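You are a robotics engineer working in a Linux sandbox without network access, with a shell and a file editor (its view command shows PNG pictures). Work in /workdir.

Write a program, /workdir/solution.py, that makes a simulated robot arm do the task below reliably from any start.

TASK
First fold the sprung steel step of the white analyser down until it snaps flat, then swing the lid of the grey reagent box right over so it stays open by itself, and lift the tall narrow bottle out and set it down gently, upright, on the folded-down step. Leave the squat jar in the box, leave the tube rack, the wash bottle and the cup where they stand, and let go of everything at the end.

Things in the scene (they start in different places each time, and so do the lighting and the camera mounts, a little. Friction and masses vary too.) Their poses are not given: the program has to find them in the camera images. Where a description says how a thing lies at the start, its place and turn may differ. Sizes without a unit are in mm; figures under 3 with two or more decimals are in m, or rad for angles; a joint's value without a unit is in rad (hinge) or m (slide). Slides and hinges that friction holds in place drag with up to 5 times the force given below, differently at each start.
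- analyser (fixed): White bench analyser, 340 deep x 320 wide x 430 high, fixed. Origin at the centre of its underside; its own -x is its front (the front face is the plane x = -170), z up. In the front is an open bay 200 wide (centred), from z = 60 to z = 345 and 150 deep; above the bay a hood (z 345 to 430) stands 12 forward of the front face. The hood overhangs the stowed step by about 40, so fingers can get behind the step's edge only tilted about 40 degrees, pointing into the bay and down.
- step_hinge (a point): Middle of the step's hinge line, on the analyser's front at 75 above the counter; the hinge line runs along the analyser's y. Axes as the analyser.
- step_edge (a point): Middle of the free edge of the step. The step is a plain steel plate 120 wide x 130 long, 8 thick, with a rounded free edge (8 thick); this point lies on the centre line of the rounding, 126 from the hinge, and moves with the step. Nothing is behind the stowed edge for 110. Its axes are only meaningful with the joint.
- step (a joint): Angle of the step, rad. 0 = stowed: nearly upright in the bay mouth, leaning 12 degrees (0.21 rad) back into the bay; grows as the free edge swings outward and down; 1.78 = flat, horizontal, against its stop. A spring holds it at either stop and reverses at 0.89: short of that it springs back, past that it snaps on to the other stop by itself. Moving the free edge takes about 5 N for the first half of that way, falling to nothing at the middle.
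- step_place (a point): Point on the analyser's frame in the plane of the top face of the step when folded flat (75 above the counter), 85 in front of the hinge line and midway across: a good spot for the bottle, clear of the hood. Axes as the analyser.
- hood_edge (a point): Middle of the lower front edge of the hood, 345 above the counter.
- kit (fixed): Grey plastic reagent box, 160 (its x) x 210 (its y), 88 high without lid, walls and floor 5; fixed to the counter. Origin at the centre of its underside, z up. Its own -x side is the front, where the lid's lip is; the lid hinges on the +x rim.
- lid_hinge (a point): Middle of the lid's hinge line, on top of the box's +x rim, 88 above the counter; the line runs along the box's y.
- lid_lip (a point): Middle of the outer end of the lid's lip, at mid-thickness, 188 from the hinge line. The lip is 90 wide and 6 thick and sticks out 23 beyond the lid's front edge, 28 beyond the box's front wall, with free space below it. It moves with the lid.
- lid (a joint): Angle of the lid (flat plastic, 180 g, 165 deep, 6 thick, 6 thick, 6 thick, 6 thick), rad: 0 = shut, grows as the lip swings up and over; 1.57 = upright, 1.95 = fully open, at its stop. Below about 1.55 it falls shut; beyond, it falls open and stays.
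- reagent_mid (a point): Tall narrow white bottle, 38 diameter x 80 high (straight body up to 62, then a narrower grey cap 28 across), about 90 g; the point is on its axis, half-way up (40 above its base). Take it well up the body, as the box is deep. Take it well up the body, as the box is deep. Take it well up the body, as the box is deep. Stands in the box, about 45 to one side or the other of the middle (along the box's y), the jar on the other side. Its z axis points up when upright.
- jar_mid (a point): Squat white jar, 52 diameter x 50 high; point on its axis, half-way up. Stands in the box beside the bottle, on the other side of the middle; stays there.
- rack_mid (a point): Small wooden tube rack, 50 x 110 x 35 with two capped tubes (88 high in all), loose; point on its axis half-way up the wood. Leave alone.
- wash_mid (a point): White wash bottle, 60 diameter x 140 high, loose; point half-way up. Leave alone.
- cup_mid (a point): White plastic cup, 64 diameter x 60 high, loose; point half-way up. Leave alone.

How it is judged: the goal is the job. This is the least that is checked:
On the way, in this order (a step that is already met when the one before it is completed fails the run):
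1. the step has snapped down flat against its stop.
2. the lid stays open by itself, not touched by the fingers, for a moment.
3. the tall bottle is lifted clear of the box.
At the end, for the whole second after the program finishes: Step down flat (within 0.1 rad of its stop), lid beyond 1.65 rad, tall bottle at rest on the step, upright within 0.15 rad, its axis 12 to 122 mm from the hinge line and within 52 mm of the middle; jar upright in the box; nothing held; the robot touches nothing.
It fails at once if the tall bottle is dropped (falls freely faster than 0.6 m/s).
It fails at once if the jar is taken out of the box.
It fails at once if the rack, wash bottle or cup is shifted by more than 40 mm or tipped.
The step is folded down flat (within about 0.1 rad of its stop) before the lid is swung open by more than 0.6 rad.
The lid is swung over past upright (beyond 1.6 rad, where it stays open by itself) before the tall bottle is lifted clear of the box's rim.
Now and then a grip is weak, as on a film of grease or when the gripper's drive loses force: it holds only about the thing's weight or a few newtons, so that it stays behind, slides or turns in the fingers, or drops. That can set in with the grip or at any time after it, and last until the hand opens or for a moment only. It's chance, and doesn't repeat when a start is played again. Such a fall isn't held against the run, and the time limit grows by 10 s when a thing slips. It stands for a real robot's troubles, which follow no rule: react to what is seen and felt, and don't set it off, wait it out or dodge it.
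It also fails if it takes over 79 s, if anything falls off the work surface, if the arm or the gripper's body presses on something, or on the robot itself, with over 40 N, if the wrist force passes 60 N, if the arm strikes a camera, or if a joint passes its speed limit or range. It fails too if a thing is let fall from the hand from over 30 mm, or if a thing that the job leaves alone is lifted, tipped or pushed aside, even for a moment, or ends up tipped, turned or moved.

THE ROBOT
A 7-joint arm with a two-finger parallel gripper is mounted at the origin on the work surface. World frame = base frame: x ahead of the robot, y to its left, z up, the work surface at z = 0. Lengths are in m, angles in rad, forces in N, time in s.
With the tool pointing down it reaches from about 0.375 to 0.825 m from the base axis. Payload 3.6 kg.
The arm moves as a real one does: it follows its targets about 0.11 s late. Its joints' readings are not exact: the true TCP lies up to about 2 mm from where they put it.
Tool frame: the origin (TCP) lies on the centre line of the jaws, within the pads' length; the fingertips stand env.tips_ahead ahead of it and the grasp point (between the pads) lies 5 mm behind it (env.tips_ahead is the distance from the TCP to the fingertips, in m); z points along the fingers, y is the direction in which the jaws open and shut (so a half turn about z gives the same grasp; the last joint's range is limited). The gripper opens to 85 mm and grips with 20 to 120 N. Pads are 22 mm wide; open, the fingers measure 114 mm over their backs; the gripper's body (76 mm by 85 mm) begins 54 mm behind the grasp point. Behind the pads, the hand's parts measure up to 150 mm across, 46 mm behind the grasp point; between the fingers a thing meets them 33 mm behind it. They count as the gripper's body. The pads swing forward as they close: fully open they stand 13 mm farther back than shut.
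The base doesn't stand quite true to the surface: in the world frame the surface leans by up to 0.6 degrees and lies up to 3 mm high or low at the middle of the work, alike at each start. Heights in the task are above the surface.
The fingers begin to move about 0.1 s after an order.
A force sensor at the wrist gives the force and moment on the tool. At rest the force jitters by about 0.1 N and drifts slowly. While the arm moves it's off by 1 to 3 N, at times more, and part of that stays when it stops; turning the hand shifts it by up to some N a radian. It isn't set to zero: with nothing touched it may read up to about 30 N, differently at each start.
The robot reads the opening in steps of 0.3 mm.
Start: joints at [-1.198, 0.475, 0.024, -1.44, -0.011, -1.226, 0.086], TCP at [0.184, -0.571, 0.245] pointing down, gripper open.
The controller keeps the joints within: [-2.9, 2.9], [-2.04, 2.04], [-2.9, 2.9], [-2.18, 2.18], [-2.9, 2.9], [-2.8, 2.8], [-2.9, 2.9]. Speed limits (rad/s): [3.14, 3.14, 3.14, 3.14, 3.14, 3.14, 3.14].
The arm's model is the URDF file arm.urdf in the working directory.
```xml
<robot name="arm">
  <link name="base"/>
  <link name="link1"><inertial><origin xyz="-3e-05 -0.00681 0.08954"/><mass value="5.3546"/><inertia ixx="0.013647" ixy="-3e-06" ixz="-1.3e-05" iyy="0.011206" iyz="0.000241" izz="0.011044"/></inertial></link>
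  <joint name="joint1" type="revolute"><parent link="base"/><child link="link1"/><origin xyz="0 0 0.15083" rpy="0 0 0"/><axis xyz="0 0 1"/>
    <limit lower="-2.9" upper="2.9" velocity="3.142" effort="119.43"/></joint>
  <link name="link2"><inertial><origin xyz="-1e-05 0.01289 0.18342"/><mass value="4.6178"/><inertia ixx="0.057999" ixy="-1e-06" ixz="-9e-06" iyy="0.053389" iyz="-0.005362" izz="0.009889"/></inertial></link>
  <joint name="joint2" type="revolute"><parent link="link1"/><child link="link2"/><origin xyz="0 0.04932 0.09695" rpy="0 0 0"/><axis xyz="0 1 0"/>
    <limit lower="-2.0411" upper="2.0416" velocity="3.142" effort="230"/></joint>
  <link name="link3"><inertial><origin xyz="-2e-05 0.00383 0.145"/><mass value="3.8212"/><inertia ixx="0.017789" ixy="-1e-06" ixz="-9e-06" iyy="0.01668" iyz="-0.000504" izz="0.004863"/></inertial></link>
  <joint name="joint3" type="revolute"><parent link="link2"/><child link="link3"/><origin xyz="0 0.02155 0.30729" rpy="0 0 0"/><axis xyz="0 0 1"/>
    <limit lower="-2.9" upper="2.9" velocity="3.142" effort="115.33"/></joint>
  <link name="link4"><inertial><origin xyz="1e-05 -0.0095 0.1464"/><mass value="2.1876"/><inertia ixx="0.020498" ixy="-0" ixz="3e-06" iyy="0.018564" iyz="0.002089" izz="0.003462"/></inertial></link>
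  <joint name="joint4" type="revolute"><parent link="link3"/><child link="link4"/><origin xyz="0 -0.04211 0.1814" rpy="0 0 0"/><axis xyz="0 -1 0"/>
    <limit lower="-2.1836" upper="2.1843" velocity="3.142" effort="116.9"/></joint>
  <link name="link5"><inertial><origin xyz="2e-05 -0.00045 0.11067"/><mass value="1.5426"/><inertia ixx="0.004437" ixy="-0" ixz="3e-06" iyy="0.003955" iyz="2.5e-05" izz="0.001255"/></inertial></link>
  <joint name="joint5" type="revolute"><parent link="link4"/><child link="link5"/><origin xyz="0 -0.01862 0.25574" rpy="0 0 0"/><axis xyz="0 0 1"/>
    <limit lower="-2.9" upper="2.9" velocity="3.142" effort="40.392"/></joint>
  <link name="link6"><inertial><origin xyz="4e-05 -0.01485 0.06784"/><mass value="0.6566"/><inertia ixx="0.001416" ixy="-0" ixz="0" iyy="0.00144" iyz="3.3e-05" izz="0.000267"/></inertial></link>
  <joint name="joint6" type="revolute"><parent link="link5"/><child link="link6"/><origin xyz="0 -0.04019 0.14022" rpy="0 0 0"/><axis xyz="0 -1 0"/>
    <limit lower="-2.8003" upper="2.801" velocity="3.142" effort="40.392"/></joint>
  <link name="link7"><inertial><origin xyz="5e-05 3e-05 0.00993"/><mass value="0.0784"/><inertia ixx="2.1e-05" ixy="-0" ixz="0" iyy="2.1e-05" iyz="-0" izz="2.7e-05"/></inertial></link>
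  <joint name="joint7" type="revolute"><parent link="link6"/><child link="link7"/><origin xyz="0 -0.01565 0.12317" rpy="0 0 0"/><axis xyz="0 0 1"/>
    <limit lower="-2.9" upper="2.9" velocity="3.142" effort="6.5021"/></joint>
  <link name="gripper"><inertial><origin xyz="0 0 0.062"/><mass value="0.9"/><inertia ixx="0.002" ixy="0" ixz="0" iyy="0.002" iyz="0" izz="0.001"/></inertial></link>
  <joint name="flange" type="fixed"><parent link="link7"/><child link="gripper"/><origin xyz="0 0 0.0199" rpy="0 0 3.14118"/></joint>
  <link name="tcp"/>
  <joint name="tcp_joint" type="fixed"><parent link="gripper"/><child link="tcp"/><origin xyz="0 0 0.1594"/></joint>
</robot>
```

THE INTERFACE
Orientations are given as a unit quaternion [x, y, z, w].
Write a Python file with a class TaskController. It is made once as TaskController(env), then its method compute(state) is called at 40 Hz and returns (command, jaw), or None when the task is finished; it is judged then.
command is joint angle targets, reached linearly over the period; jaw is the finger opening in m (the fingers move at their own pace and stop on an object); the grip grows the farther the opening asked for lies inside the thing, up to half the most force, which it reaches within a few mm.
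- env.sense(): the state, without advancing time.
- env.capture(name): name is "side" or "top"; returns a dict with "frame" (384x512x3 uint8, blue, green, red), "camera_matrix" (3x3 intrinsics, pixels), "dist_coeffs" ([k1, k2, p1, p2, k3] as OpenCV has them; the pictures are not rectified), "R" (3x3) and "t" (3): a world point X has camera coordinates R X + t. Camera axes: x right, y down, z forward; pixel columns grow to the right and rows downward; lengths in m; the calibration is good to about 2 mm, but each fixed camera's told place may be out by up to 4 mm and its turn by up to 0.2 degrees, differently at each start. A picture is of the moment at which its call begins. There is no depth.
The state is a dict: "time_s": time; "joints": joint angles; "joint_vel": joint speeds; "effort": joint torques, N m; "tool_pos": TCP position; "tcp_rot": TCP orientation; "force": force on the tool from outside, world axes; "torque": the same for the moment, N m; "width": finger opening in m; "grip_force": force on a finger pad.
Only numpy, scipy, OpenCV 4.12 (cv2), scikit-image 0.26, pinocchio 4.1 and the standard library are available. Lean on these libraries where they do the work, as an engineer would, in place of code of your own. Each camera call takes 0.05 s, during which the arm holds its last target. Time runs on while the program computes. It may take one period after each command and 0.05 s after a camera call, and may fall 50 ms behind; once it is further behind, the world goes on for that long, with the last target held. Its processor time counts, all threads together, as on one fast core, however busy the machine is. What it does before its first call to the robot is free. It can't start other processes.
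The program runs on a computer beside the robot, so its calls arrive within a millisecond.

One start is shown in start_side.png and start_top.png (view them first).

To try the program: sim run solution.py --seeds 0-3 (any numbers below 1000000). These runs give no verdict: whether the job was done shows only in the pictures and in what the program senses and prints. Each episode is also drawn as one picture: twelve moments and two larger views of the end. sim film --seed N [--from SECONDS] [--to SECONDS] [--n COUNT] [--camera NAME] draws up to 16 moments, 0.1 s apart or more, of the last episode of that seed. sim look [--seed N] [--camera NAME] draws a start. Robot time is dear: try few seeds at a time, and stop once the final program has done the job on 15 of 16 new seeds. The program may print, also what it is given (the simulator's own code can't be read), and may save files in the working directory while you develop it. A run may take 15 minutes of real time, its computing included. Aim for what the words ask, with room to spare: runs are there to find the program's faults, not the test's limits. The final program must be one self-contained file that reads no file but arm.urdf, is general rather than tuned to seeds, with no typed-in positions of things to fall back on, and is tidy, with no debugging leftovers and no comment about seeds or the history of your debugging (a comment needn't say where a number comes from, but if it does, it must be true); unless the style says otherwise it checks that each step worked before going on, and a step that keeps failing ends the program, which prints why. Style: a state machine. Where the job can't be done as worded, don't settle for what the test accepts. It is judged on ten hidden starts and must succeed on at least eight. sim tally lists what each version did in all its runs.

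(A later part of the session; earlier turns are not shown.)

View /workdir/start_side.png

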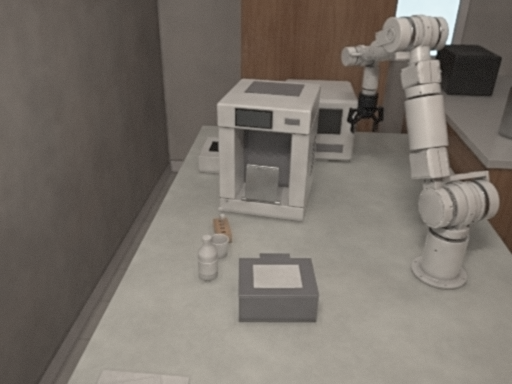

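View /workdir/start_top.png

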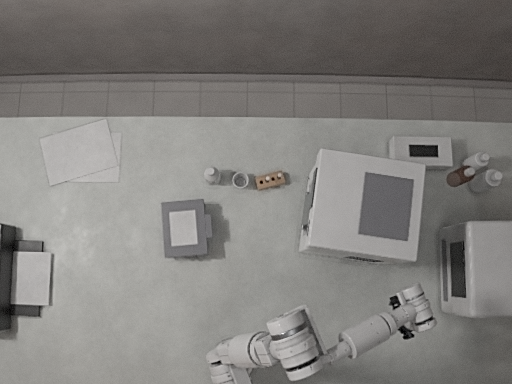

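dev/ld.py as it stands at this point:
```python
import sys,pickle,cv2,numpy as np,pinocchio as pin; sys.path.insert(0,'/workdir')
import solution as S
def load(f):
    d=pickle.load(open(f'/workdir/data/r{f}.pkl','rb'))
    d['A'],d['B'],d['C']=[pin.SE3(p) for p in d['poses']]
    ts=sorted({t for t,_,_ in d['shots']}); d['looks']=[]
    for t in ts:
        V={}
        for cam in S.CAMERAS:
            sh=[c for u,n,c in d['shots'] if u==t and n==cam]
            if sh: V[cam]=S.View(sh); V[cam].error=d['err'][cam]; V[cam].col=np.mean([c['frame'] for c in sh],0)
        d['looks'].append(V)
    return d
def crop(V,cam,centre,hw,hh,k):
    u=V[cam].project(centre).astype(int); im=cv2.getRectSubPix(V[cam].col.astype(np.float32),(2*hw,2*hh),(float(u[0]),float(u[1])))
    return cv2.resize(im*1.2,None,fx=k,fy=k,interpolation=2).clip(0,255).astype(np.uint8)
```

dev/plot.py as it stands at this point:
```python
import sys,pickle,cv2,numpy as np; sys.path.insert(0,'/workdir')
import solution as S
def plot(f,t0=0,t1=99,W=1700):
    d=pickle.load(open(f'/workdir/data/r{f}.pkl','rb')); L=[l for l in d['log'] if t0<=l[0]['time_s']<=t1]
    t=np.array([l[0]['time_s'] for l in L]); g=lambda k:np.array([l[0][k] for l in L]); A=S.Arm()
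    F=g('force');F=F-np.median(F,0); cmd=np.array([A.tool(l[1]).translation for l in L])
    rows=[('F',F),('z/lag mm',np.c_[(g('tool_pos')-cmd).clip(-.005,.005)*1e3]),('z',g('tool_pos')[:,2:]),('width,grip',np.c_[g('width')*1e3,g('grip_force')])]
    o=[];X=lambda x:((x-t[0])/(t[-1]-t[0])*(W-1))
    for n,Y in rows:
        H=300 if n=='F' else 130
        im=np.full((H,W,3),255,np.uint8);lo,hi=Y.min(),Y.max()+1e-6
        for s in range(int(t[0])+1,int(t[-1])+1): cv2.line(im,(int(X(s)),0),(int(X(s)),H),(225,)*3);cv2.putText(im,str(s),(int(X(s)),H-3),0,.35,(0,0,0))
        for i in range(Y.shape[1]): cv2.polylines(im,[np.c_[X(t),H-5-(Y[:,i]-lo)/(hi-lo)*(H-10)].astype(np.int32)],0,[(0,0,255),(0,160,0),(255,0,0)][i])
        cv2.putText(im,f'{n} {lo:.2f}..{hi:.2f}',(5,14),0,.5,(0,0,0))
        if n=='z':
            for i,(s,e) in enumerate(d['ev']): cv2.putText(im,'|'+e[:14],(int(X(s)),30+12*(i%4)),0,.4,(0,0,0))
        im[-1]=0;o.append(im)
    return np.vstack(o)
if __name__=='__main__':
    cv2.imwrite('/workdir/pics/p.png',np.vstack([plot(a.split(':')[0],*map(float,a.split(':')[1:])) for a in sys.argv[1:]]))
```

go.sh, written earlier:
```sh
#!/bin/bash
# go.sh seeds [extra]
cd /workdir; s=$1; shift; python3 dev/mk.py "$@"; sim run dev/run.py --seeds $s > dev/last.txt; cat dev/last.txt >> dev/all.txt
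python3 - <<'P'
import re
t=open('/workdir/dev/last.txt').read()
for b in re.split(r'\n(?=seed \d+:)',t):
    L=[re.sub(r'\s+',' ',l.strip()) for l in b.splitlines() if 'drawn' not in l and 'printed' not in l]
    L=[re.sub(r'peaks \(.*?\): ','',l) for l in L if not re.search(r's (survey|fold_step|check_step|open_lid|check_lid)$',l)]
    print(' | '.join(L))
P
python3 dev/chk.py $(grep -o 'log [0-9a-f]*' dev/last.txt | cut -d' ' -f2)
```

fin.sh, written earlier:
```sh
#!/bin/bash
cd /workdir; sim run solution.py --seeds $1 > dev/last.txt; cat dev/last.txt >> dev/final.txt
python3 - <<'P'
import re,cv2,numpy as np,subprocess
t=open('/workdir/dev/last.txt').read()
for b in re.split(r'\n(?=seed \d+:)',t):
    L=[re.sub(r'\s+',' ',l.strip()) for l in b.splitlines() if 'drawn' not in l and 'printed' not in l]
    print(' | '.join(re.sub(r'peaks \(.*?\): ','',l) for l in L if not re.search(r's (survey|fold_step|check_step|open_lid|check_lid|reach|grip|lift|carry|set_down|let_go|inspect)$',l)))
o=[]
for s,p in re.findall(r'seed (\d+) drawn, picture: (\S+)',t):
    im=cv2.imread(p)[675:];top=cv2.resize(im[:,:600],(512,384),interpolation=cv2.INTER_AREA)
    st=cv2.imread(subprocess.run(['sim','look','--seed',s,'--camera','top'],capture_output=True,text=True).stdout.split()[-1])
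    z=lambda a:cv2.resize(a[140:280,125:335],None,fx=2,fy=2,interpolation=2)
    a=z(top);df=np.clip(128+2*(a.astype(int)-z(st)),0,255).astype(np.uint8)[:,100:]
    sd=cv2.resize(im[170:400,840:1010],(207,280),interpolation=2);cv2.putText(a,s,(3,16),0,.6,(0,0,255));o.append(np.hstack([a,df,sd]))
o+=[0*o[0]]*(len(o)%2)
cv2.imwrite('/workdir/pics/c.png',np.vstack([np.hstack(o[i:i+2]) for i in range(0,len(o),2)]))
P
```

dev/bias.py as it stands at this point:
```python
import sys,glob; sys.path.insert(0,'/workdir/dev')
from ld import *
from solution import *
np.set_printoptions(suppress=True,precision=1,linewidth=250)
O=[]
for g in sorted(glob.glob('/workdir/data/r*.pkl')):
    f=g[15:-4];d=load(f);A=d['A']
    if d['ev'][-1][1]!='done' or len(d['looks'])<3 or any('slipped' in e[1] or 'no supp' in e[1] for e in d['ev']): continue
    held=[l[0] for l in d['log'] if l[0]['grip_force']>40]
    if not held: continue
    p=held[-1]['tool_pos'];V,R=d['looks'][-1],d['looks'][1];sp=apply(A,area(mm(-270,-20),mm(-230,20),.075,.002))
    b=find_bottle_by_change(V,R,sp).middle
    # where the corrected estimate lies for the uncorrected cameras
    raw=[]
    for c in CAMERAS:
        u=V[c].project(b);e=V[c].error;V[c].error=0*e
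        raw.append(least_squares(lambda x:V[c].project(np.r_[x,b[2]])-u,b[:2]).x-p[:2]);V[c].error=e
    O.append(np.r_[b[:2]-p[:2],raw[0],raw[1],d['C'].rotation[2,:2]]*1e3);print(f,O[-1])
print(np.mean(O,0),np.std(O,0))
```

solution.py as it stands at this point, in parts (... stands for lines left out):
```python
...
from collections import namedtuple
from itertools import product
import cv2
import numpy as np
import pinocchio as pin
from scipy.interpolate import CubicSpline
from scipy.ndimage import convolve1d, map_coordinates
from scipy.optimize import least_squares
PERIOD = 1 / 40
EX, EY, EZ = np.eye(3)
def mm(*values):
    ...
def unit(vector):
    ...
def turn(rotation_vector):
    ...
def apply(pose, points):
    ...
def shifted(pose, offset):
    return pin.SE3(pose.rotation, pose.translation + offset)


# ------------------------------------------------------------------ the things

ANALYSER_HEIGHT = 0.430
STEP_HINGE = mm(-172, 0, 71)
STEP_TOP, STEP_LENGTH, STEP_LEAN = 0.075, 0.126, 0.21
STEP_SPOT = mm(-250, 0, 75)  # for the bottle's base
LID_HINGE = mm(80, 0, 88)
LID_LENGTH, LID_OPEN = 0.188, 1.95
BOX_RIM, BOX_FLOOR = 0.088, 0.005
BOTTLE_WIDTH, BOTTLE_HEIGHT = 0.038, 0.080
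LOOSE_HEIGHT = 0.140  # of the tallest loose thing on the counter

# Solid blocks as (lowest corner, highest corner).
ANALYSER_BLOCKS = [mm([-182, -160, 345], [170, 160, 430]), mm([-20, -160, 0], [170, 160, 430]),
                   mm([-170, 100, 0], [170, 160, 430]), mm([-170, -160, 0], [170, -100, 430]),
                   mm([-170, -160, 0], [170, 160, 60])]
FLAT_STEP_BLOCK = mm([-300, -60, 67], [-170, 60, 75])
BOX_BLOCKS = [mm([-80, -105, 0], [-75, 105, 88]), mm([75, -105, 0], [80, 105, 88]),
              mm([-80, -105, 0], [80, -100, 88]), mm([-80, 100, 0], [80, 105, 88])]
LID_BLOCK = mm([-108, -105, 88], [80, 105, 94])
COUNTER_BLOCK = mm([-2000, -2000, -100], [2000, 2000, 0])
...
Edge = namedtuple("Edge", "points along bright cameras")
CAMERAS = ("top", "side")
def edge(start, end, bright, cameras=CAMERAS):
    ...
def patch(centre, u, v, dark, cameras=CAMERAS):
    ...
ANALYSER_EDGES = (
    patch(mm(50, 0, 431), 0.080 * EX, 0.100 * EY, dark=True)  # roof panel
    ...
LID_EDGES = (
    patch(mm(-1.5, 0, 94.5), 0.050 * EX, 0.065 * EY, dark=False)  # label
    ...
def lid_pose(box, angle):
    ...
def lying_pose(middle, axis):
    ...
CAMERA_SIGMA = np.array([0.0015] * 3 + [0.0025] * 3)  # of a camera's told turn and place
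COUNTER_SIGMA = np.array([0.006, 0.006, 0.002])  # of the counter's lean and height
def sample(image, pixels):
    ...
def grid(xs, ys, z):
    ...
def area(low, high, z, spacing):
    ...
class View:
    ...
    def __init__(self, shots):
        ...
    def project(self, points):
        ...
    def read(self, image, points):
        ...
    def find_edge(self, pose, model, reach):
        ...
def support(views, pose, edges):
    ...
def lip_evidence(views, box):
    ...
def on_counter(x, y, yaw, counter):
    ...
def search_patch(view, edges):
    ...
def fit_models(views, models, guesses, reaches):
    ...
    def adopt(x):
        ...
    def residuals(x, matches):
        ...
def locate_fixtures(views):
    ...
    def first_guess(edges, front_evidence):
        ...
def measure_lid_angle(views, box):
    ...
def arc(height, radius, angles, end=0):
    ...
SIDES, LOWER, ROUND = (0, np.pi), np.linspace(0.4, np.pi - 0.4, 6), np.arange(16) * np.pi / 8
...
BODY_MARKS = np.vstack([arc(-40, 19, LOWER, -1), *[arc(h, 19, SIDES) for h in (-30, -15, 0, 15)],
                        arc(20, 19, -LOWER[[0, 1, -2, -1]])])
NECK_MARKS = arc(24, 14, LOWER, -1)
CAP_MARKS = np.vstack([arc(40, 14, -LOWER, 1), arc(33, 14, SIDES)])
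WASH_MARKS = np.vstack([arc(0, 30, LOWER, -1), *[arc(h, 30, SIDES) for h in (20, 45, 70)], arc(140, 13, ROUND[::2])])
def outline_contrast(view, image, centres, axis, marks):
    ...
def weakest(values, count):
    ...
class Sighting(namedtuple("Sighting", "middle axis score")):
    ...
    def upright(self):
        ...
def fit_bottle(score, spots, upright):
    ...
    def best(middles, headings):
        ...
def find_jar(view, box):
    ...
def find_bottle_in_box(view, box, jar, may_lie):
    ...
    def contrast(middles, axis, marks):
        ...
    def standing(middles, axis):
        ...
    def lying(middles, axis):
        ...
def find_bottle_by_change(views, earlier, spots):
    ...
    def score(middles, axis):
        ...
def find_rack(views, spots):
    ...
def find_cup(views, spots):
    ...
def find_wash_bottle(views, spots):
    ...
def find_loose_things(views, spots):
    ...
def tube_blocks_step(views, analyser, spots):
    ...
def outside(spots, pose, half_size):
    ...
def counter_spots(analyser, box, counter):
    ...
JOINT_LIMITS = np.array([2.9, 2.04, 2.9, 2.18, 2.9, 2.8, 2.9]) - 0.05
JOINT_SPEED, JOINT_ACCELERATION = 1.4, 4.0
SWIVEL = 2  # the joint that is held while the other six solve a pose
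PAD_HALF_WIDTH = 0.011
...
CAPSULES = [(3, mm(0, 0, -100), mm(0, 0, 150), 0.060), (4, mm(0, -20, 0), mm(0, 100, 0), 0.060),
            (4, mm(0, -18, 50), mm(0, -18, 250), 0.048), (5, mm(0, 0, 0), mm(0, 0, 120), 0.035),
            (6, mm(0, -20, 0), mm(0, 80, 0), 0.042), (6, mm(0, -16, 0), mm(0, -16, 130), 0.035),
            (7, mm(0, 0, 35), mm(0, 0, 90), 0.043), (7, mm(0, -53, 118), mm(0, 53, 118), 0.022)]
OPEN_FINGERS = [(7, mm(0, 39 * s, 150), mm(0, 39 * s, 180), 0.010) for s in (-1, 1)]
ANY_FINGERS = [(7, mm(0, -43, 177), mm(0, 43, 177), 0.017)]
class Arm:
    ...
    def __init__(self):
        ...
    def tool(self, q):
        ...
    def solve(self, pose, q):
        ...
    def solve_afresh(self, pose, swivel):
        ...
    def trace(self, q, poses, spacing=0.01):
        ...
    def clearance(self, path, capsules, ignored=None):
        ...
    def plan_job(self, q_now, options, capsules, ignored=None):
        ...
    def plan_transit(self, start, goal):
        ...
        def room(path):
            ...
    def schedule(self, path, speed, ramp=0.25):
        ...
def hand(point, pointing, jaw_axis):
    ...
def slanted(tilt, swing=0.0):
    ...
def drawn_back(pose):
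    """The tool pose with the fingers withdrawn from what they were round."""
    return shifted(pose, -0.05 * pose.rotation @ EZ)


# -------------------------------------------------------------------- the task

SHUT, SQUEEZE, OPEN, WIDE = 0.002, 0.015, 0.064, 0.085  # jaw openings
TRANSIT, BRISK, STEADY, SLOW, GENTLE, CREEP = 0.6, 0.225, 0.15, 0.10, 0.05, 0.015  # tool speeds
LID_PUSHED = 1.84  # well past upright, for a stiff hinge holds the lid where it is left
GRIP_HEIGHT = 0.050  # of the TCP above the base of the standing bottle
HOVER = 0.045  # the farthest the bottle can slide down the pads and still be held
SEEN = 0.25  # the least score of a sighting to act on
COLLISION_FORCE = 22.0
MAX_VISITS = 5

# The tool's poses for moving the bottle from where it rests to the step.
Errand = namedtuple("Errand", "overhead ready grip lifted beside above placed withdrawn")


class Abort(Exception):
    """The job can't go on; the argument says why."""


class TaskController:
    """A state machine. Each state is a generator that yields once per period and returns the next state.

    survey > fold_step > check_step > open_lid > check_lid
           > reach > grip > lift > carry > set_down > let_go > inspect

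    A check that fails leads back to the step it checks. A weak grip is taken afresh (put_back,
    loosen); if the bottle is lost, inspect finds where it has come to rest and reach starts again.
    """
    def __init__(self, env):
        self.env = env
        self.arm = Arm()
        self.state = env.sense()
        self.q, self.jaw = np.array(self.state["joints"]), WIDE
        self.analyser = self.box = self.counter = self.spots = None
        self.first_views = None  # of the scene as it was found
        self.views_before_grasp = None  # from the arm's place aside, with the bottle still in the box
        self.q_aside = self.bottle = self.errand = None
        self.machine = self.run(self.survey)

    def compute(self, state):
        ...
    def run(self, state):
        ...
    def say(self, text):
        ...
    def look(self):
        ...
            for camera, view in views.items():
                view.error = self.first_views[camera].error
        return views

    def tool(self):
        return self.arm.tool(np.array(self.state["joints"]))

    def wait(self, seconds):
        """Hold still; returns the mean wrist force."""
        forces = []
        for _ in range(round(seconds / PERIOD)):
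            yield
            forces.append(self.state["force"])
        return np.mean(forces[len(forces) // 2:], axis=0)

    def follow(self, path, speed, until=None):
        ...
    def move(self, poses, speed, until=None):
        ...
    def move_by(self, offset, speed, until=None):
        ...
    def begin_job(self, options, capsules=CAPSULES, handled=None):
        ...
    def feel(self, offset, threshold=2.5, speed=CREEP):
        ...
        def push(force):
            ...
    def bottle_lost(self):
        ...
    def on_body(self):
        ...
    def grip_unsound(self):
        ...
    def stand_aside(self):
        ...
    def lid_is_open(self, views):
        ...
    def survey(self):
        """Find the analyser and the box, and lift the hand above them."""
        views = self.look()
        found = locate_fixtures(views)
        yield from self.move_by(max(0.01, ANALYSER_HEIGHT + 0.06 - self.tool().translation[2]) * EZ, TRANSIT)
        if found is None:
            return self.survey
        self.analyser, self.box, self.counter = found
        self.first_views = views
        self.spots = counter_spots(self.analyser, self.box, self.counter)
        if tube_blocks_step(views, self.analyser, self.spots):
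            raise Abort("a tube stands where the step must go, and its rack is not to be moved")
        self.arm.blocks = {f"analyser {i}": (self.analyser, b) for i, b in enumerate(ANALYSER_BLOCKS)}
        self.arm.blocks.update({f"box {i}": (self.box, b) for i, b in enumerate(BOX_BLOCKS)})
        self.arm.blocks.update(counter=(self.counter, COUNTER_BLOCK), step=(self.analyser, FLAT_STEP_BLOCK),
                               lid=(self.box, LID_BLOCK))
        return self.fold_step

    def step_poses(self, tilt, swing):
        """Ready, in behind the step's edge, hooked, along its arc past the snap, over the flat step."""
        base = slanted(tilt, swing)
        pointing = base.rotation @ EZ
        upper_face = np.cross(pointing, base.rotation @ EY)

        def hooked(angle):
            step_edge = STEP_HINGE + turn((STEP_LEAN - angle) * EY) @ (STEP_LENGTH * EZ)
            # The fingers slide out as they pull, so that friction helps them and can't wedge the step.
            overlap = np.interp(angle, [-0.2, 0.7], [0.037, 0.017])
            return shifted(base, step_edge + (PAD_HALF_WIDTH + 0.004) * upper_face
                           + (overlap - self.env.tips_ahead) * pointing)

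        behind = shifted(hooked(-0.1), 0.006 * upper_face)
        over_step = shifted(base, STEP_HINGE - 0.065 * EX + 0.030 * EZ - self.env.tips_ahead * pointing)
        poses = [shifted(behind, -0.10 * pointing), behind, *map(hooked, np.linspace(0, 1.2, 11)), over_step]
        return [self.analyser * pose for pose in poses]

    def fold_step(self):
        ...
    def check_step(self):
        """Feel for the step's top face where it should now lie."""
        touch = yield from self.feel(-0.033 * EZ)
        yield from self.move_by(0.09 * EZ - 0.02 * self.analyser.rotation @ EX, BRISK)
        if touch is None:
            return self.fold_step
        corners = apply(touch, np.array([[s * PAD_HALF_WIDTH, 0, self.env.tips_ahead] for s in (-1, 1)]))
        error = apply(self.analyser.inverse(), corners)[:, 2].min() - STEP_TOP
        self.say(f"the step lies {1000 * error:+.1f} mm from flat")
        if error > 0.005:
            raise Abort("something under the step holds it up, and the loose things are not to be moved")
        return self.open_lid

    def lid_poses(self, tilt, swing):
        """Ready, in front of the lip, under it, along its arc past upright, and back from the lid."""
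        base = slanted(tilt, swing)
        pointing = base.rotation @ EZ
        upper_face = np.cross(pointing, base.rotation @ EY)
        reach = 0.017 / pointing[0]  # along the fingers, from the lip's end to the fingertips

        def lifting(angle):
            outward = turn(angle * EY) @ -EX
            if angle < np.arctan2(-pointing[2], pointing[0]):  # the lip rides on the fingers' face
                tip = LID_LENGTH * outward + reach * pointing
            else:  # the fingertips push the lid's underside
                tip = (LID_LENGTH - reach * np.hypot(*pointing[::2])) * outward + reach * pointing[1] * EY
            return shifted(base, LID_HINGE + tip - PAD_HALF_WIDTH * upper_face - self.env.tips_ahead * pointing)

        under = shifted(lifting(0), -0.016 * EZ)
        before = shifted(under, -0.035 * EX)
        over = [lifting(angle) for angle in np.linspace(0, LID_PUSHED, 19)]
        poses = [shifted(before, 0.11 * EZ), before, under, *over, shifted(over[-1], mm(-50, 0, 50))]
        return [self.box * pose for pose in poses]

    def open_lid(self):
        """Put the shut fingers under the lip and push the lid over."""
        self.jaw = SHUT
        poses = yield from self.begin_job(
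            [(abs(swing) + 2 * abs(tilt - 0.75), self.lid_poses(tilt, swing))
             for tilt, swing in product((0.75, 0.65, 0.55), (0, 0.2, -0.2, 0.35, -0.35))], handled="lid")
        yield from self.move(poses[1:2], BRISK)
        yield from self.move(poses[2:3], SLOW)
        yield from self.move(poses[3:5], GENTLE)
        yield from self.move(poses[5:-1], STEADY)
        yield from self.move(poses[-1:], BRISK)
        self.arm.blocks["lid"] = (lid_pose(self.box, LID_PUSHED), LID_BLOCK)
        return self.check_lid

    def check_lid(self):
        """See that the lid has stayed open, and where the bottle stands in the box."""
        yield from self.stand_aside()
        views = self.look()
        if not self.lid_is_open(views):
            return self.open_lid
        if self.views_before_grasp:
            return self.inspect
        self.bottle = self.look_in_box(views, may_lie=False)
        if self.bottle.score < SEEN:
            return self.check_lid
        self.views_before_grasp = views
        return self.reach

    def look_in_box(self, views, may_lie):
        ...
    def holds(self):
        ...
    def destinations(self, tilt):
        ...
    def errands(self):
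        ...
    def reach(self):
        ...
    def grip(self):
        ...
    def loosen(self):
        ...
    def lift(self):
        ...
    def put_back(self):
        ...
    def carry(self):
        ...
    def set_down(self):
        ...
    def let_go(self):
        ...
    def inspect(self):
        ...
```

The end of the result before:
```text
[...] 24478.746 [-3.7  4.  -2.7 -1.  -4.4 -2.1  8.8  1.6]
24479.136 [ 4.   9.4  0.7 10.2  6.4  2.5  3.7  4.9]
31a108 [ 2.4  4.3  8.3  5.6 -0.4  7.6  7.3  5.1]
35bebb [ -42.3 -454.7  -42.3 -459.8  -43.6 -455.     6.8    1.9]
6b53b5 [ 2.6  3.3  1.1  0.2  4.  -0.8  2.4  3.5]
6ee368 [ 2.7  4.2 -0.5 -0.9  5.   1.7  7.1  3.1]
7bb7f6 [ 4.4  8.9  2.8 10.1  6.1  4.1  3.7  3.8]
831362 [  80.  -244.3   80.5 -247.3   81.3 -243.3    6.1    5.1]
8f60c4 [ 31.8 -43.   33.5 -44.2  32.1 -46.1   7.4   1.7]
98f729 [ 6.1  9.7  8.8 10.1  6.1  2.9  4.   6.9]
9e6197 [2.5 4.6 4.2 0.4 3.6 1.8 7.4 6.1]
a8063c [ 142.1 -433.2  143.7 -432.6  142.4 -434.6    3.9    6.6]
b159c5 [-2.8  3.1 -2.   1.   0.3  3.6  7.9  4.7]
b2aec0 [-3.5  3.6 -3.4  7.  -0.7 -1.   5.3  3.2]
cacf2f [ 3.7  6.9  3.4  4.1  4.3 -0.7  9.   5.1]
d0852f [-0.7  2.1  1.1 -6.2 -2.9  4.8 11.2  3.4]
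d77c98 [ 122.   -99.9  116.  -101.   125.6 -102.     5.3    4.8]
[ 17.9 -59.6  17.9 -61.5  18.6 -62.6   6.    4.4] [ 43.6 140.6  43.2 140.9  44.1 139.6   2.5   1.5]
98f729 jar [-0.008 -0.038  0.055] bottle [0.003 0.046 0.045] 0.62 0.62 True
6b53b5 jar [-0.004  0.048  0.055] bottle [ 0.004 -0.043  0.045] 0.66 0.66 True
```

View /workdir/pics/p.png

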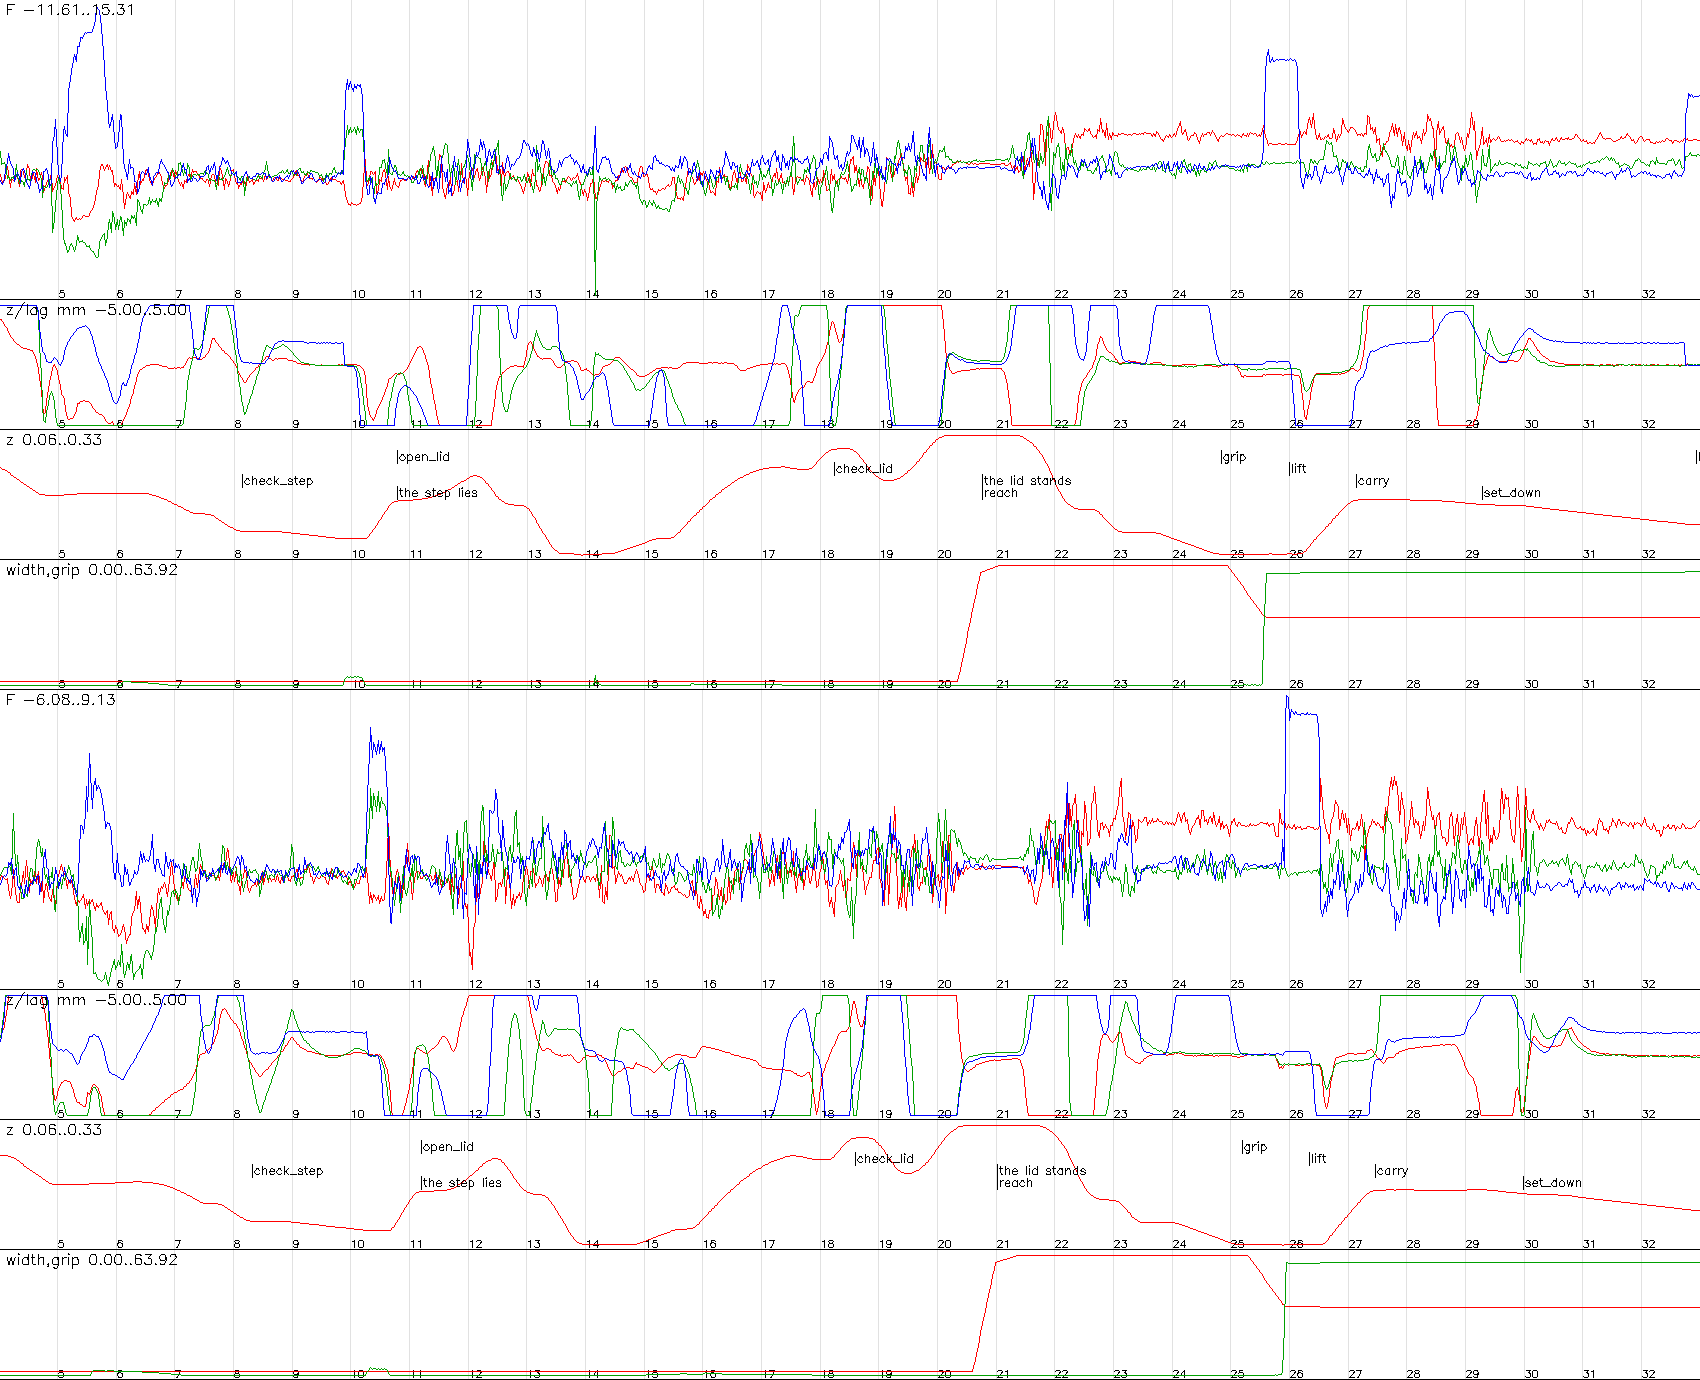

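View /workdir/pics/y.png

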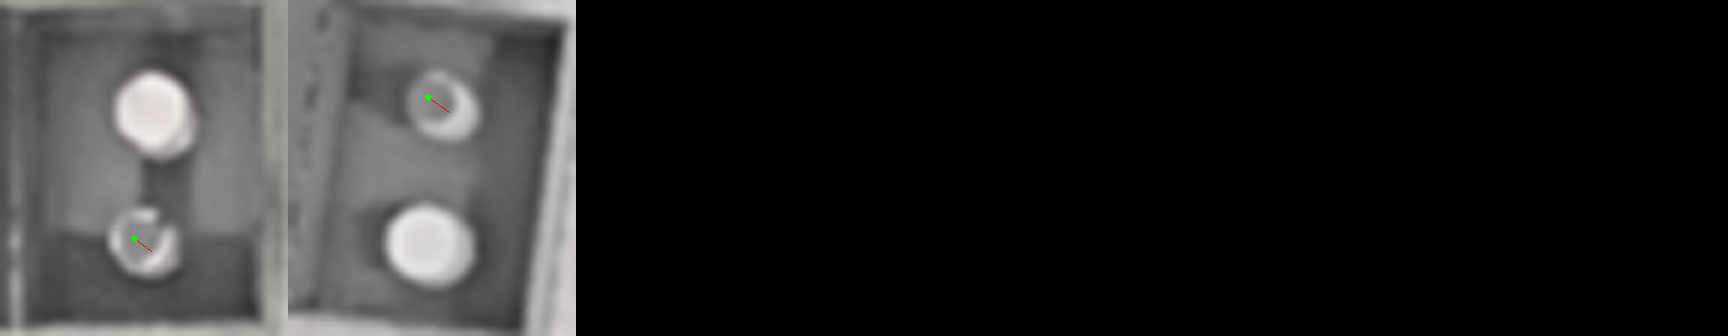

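```bash
cd /workdir; python3 - <<'E'
s=open('solution.py').read()
def rep(a,b,n=1):
    global s
    assert s.count(a)==n,(a,s.count(a))
    s=s.replace(a,b)
rep("STEP_HINGE = mm(-172, 0, 71)","STEP_HINGE = mm(-170, 0, 71)")
rep("0.006 * upper_face","0.008 * upper_face")
rep("BOX_RIM, BOX_FLOOR = 0.088, 0.005","BOX_FRONT, BOX_RIM, BOX_FLOOR = -0.080, 0.088, 0.005")
rep("""        under = shifted(lifting(0), -0.016 * EZ)
        before = shifted(under, -0.035 * EX)
""","""        under = shifted(lifting(0), -0.022 * EZ)
        before = shifted(under, -0.035 * EX)
""")
rep("shifted(before, 0.11 * EZ)","shifted(before, 0.12 * EZ)")
a=s.index("    def open_lid(self)"); b=s.index("        self.arm.blocks[\"lid\"] = (lid_pose(self.box, LID_PUSHED)")
s=s[:a]+'''    def find_lip(self):
        """Put the shut fingers under the lip, and touch the box's wall to take out the cameras' error."""
        self.jaw = SHUT
        overhead, before, under, *over = yield from self.begin_job(
            [(abs(swing) + 2 * abs(tilt - 0.75), self.lid_poses(tilt, swing))
             for tilt, swing in product((0.75, 0.65, 0.55), (0, 0.2, -0.2, 0.35, -0.35))], handled="lid")
        inward = self.box.rotation @ EX
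        yield from self.move([before], BRISK)
        yield from self.move([shifted(under, -0.008 * inward)], SLOW)
        touch = yield from self.feel(0.033 * inward, threshold=3.5)
        if touch is None:
            raise Abort("the box's wall isn't where it was seen")
        error = apply(self.box.inverse(), self.fingertips(touch))[:, 0].max() - BOX_FRONT
        self.say(f"the box stands {1000 * error:+.1f} mm from where it was seen")
        self.shift_scene(error * inward)
        self.lid_path = [shifted(pose, error * inward) for pose in (under, *over)]
        return self.open_lid

    def open_lid(self):
        """Raise the lip and push the lid over."""
        yield from self.move(self.lid_path[:1], GENTLE)
        yield from self.move(self.lid_path[1:3], GENTLE)
        yield from self.move(self.lid_path[3:-1], STEADY)
        yield from self.move(self.lid_path[-1:], BRISK)
'''+s[b:]
s=s.replace("        overhead, before, under, *over = yield","        _, before, under, *over = yield")
rep("            return self.open_lid\n","            return self.find_lip\n",2)
rep("""not to be moved")
        return self.open_lid""","""not to be moved")
        return self.find_lip""")
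rep("""        corners = apply(touch, np.array([[s * PAD_HALF_WIDTH, 0, self.env.tips_ahead] for s in (-1, 1)]))
        error = apply(self.analyser.inverse(), corners)[:, 2].min() - STEP_TOP
""","""        error = apply(self.analyser.inverse(), self.fingertips(touch))[:, 2].min() - STEP_TOP
""")
rep("""    def wait(self, seconds):""","""    def fingertips(self, tool):
        \"\"\"The four corners of the shut fingers' end.\"\"\"
        corners = product((-PAD_HALF_WIDTH, PAD_HALF_WIDTH), (-0.008, 0.008), [self.env.tips_ahead])
        return apply(tool, np.array(list(corners)))

    def shift_scene(self, offset):
        \"\"\"Move all that has been seen, and all that will be, by an offset.\"\"\"
        self.analyser, self.box = shifted(self.analyser, offset), shifted(self.box, offset)
        self.spots = self.spots + offset
        self.arm.blocks = {name: (shifted(pose, offset), corners) for name, (pose, corners) in self.arm.blocks.items()}
        for view in self.first_views.values():
            view.error[3:] -= view.pose.rotation @ offset

    def wait(self, seconds):""")
rep("self.q_aside = self.bottle = self.errand = None","self.lid_path = self.q_aside = self.bottle = self.errand = None")
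rep("check_step > open_lid","check_step > find_lip > open_lid")
rep("self.feel(-0.033 * EZ)","self.feel(-0.036 * EZ)")
open('solution.py','w').write(s)
E
awk 'length>120' solution.py; sed -i 's/(survey|/(survey|find_lip|/' dev/go.sh dev/fin.sh
python3 - <<'E'
import sys; sys.path.insert(0,'/workdir/dev')
from ld import *
d=load('6b53b5');print(S.apply(d['B'].inverse(),np.array([.597,.244,.05])))
E
mkdir -p data/old; mv data/r*.pkl data/old/; dev/go.sh 12-13; dev/go.sh 102-103; OMP_NUM_THREADS=1 python3 dev/bias.py;  python3 dev/plot.py $(ls -t data/r*.pkl | head -3| sed 's/data.r//;s/.pkl/:4:30/')
```

View /workdir/pics/p.png

```text
[-0.00837273 -0.0619153   0.04531125]
seed 12: ran (40.98 s, 0.65 s of it while the program computed) | {'wrist_N': 12.91, 'joint_speed': 0.45} | log 10ca75 | 11.1 s the step lies -1.5 mm from flat | 16.1 s the box stands -6.7 mm from where it was seen | 23.1 s the lid stands at 1.96 rad | 23.1 s reach | 27.2 s grip | 28.3 s lift | 29.5 s carry | 31.5 s set_down | 35.2 s let_go | 37.1 s inspect | 39.3 s the lid stands at 1.96 rad | 39.3 s the bottle stands on the step, 7 mm from the spot | 39.3 s done
seed 13: ran (42.07 s, 0.74 s of it while the program computed) | {'wrist_N': 9.99, 'joint_speed': 0.46} | log a67d2f | 11.3 s the step lies -2.5 mm from flat | 16.6 s the box stands -3.8 mm from where it was seen | 23.6 s the lid stands at 1.95 rad | 23.6 s reach | 27.5 s grip | 28.6 s lift | 29.7 s carry | 32.4 s set_down | 36.1 s let_go | 37.9 s inspect | 40.4 s the lid stands at 1.95 rad | 40.4 s the bottle stands on the step, 4 mm from the spot | 40.4 s done | 2 run
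10ca75 width 0.036448 grip pct5 59.9
a67d2f width 0.036176 grip pct5 59.9
seed 102: ran (42.8 s, 0.5 s of it while the program computed) | {'wrist_N': 11.85, 'joint_speed': 0.45} | log e3ab91 | 11.3 s the step lies -5.5 mm from flat | 17.4 s the box stands -1.8 mm from where it was seen | 24.5 s the lid stands at 1.96 rad | 24.5 s reach | 28.6 s grip | 29.7 s lift | 30.8 s carry | 33.2 s set_down | 36.9 s let_go | 38.7 s inspect | 41.1 s the lid stands at 1.96 rad | 41.1 s the bottle stands on the step, 4 mm from the spot | 41.1 s done
seed 103: ran (41.9 s, 0.45 s of it while the program computed) | {'wrist_N': 17.89, 'joint_speed': 0.45} | log f5e444 | 10.9 s the step lies -0.0 mm from flat | 16.9 s the box stands -10.1 mm from where it was seen | 24.0 s the lid stands at 1.95 rad | 24.0 s reach | 28.1 s grip | 29.2 s lift | 30.4 s carry | 32.5 s set_down | 36.2 s let_go | 38.0 s inspect | 40.2 s the lid stands at 1.95 rad | 40.2 s the bottle stands on the step, 4 mm from the spot | 40.2 s done | 2 run
e3ab91 width 0.036176 grip pct5 59.9
f5e444 width 0.036448 grip pct5 59.9
10ca75 [-5.5 -2.3 -3.7  7.6 -0.9 -0.4  5.3  3.2]
a67d2f [-1.3  4.1  8.1  8.2 -2.5  3.5  2.8  5.4]
e3ab91 [-1.3  4.7 -0.   8.7 -2.5  4.6  5.2  4.2]
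f5e444 [ 1.4  3.2  4.  13.6  1.3  6.2  4.   6.9]
[-1.7  2.4  2.1  9.5 -1.1  3.5  4.3  4.9] [2.5 2.8 4.4 2.4 1.6 2.5 1.  1.4]
```

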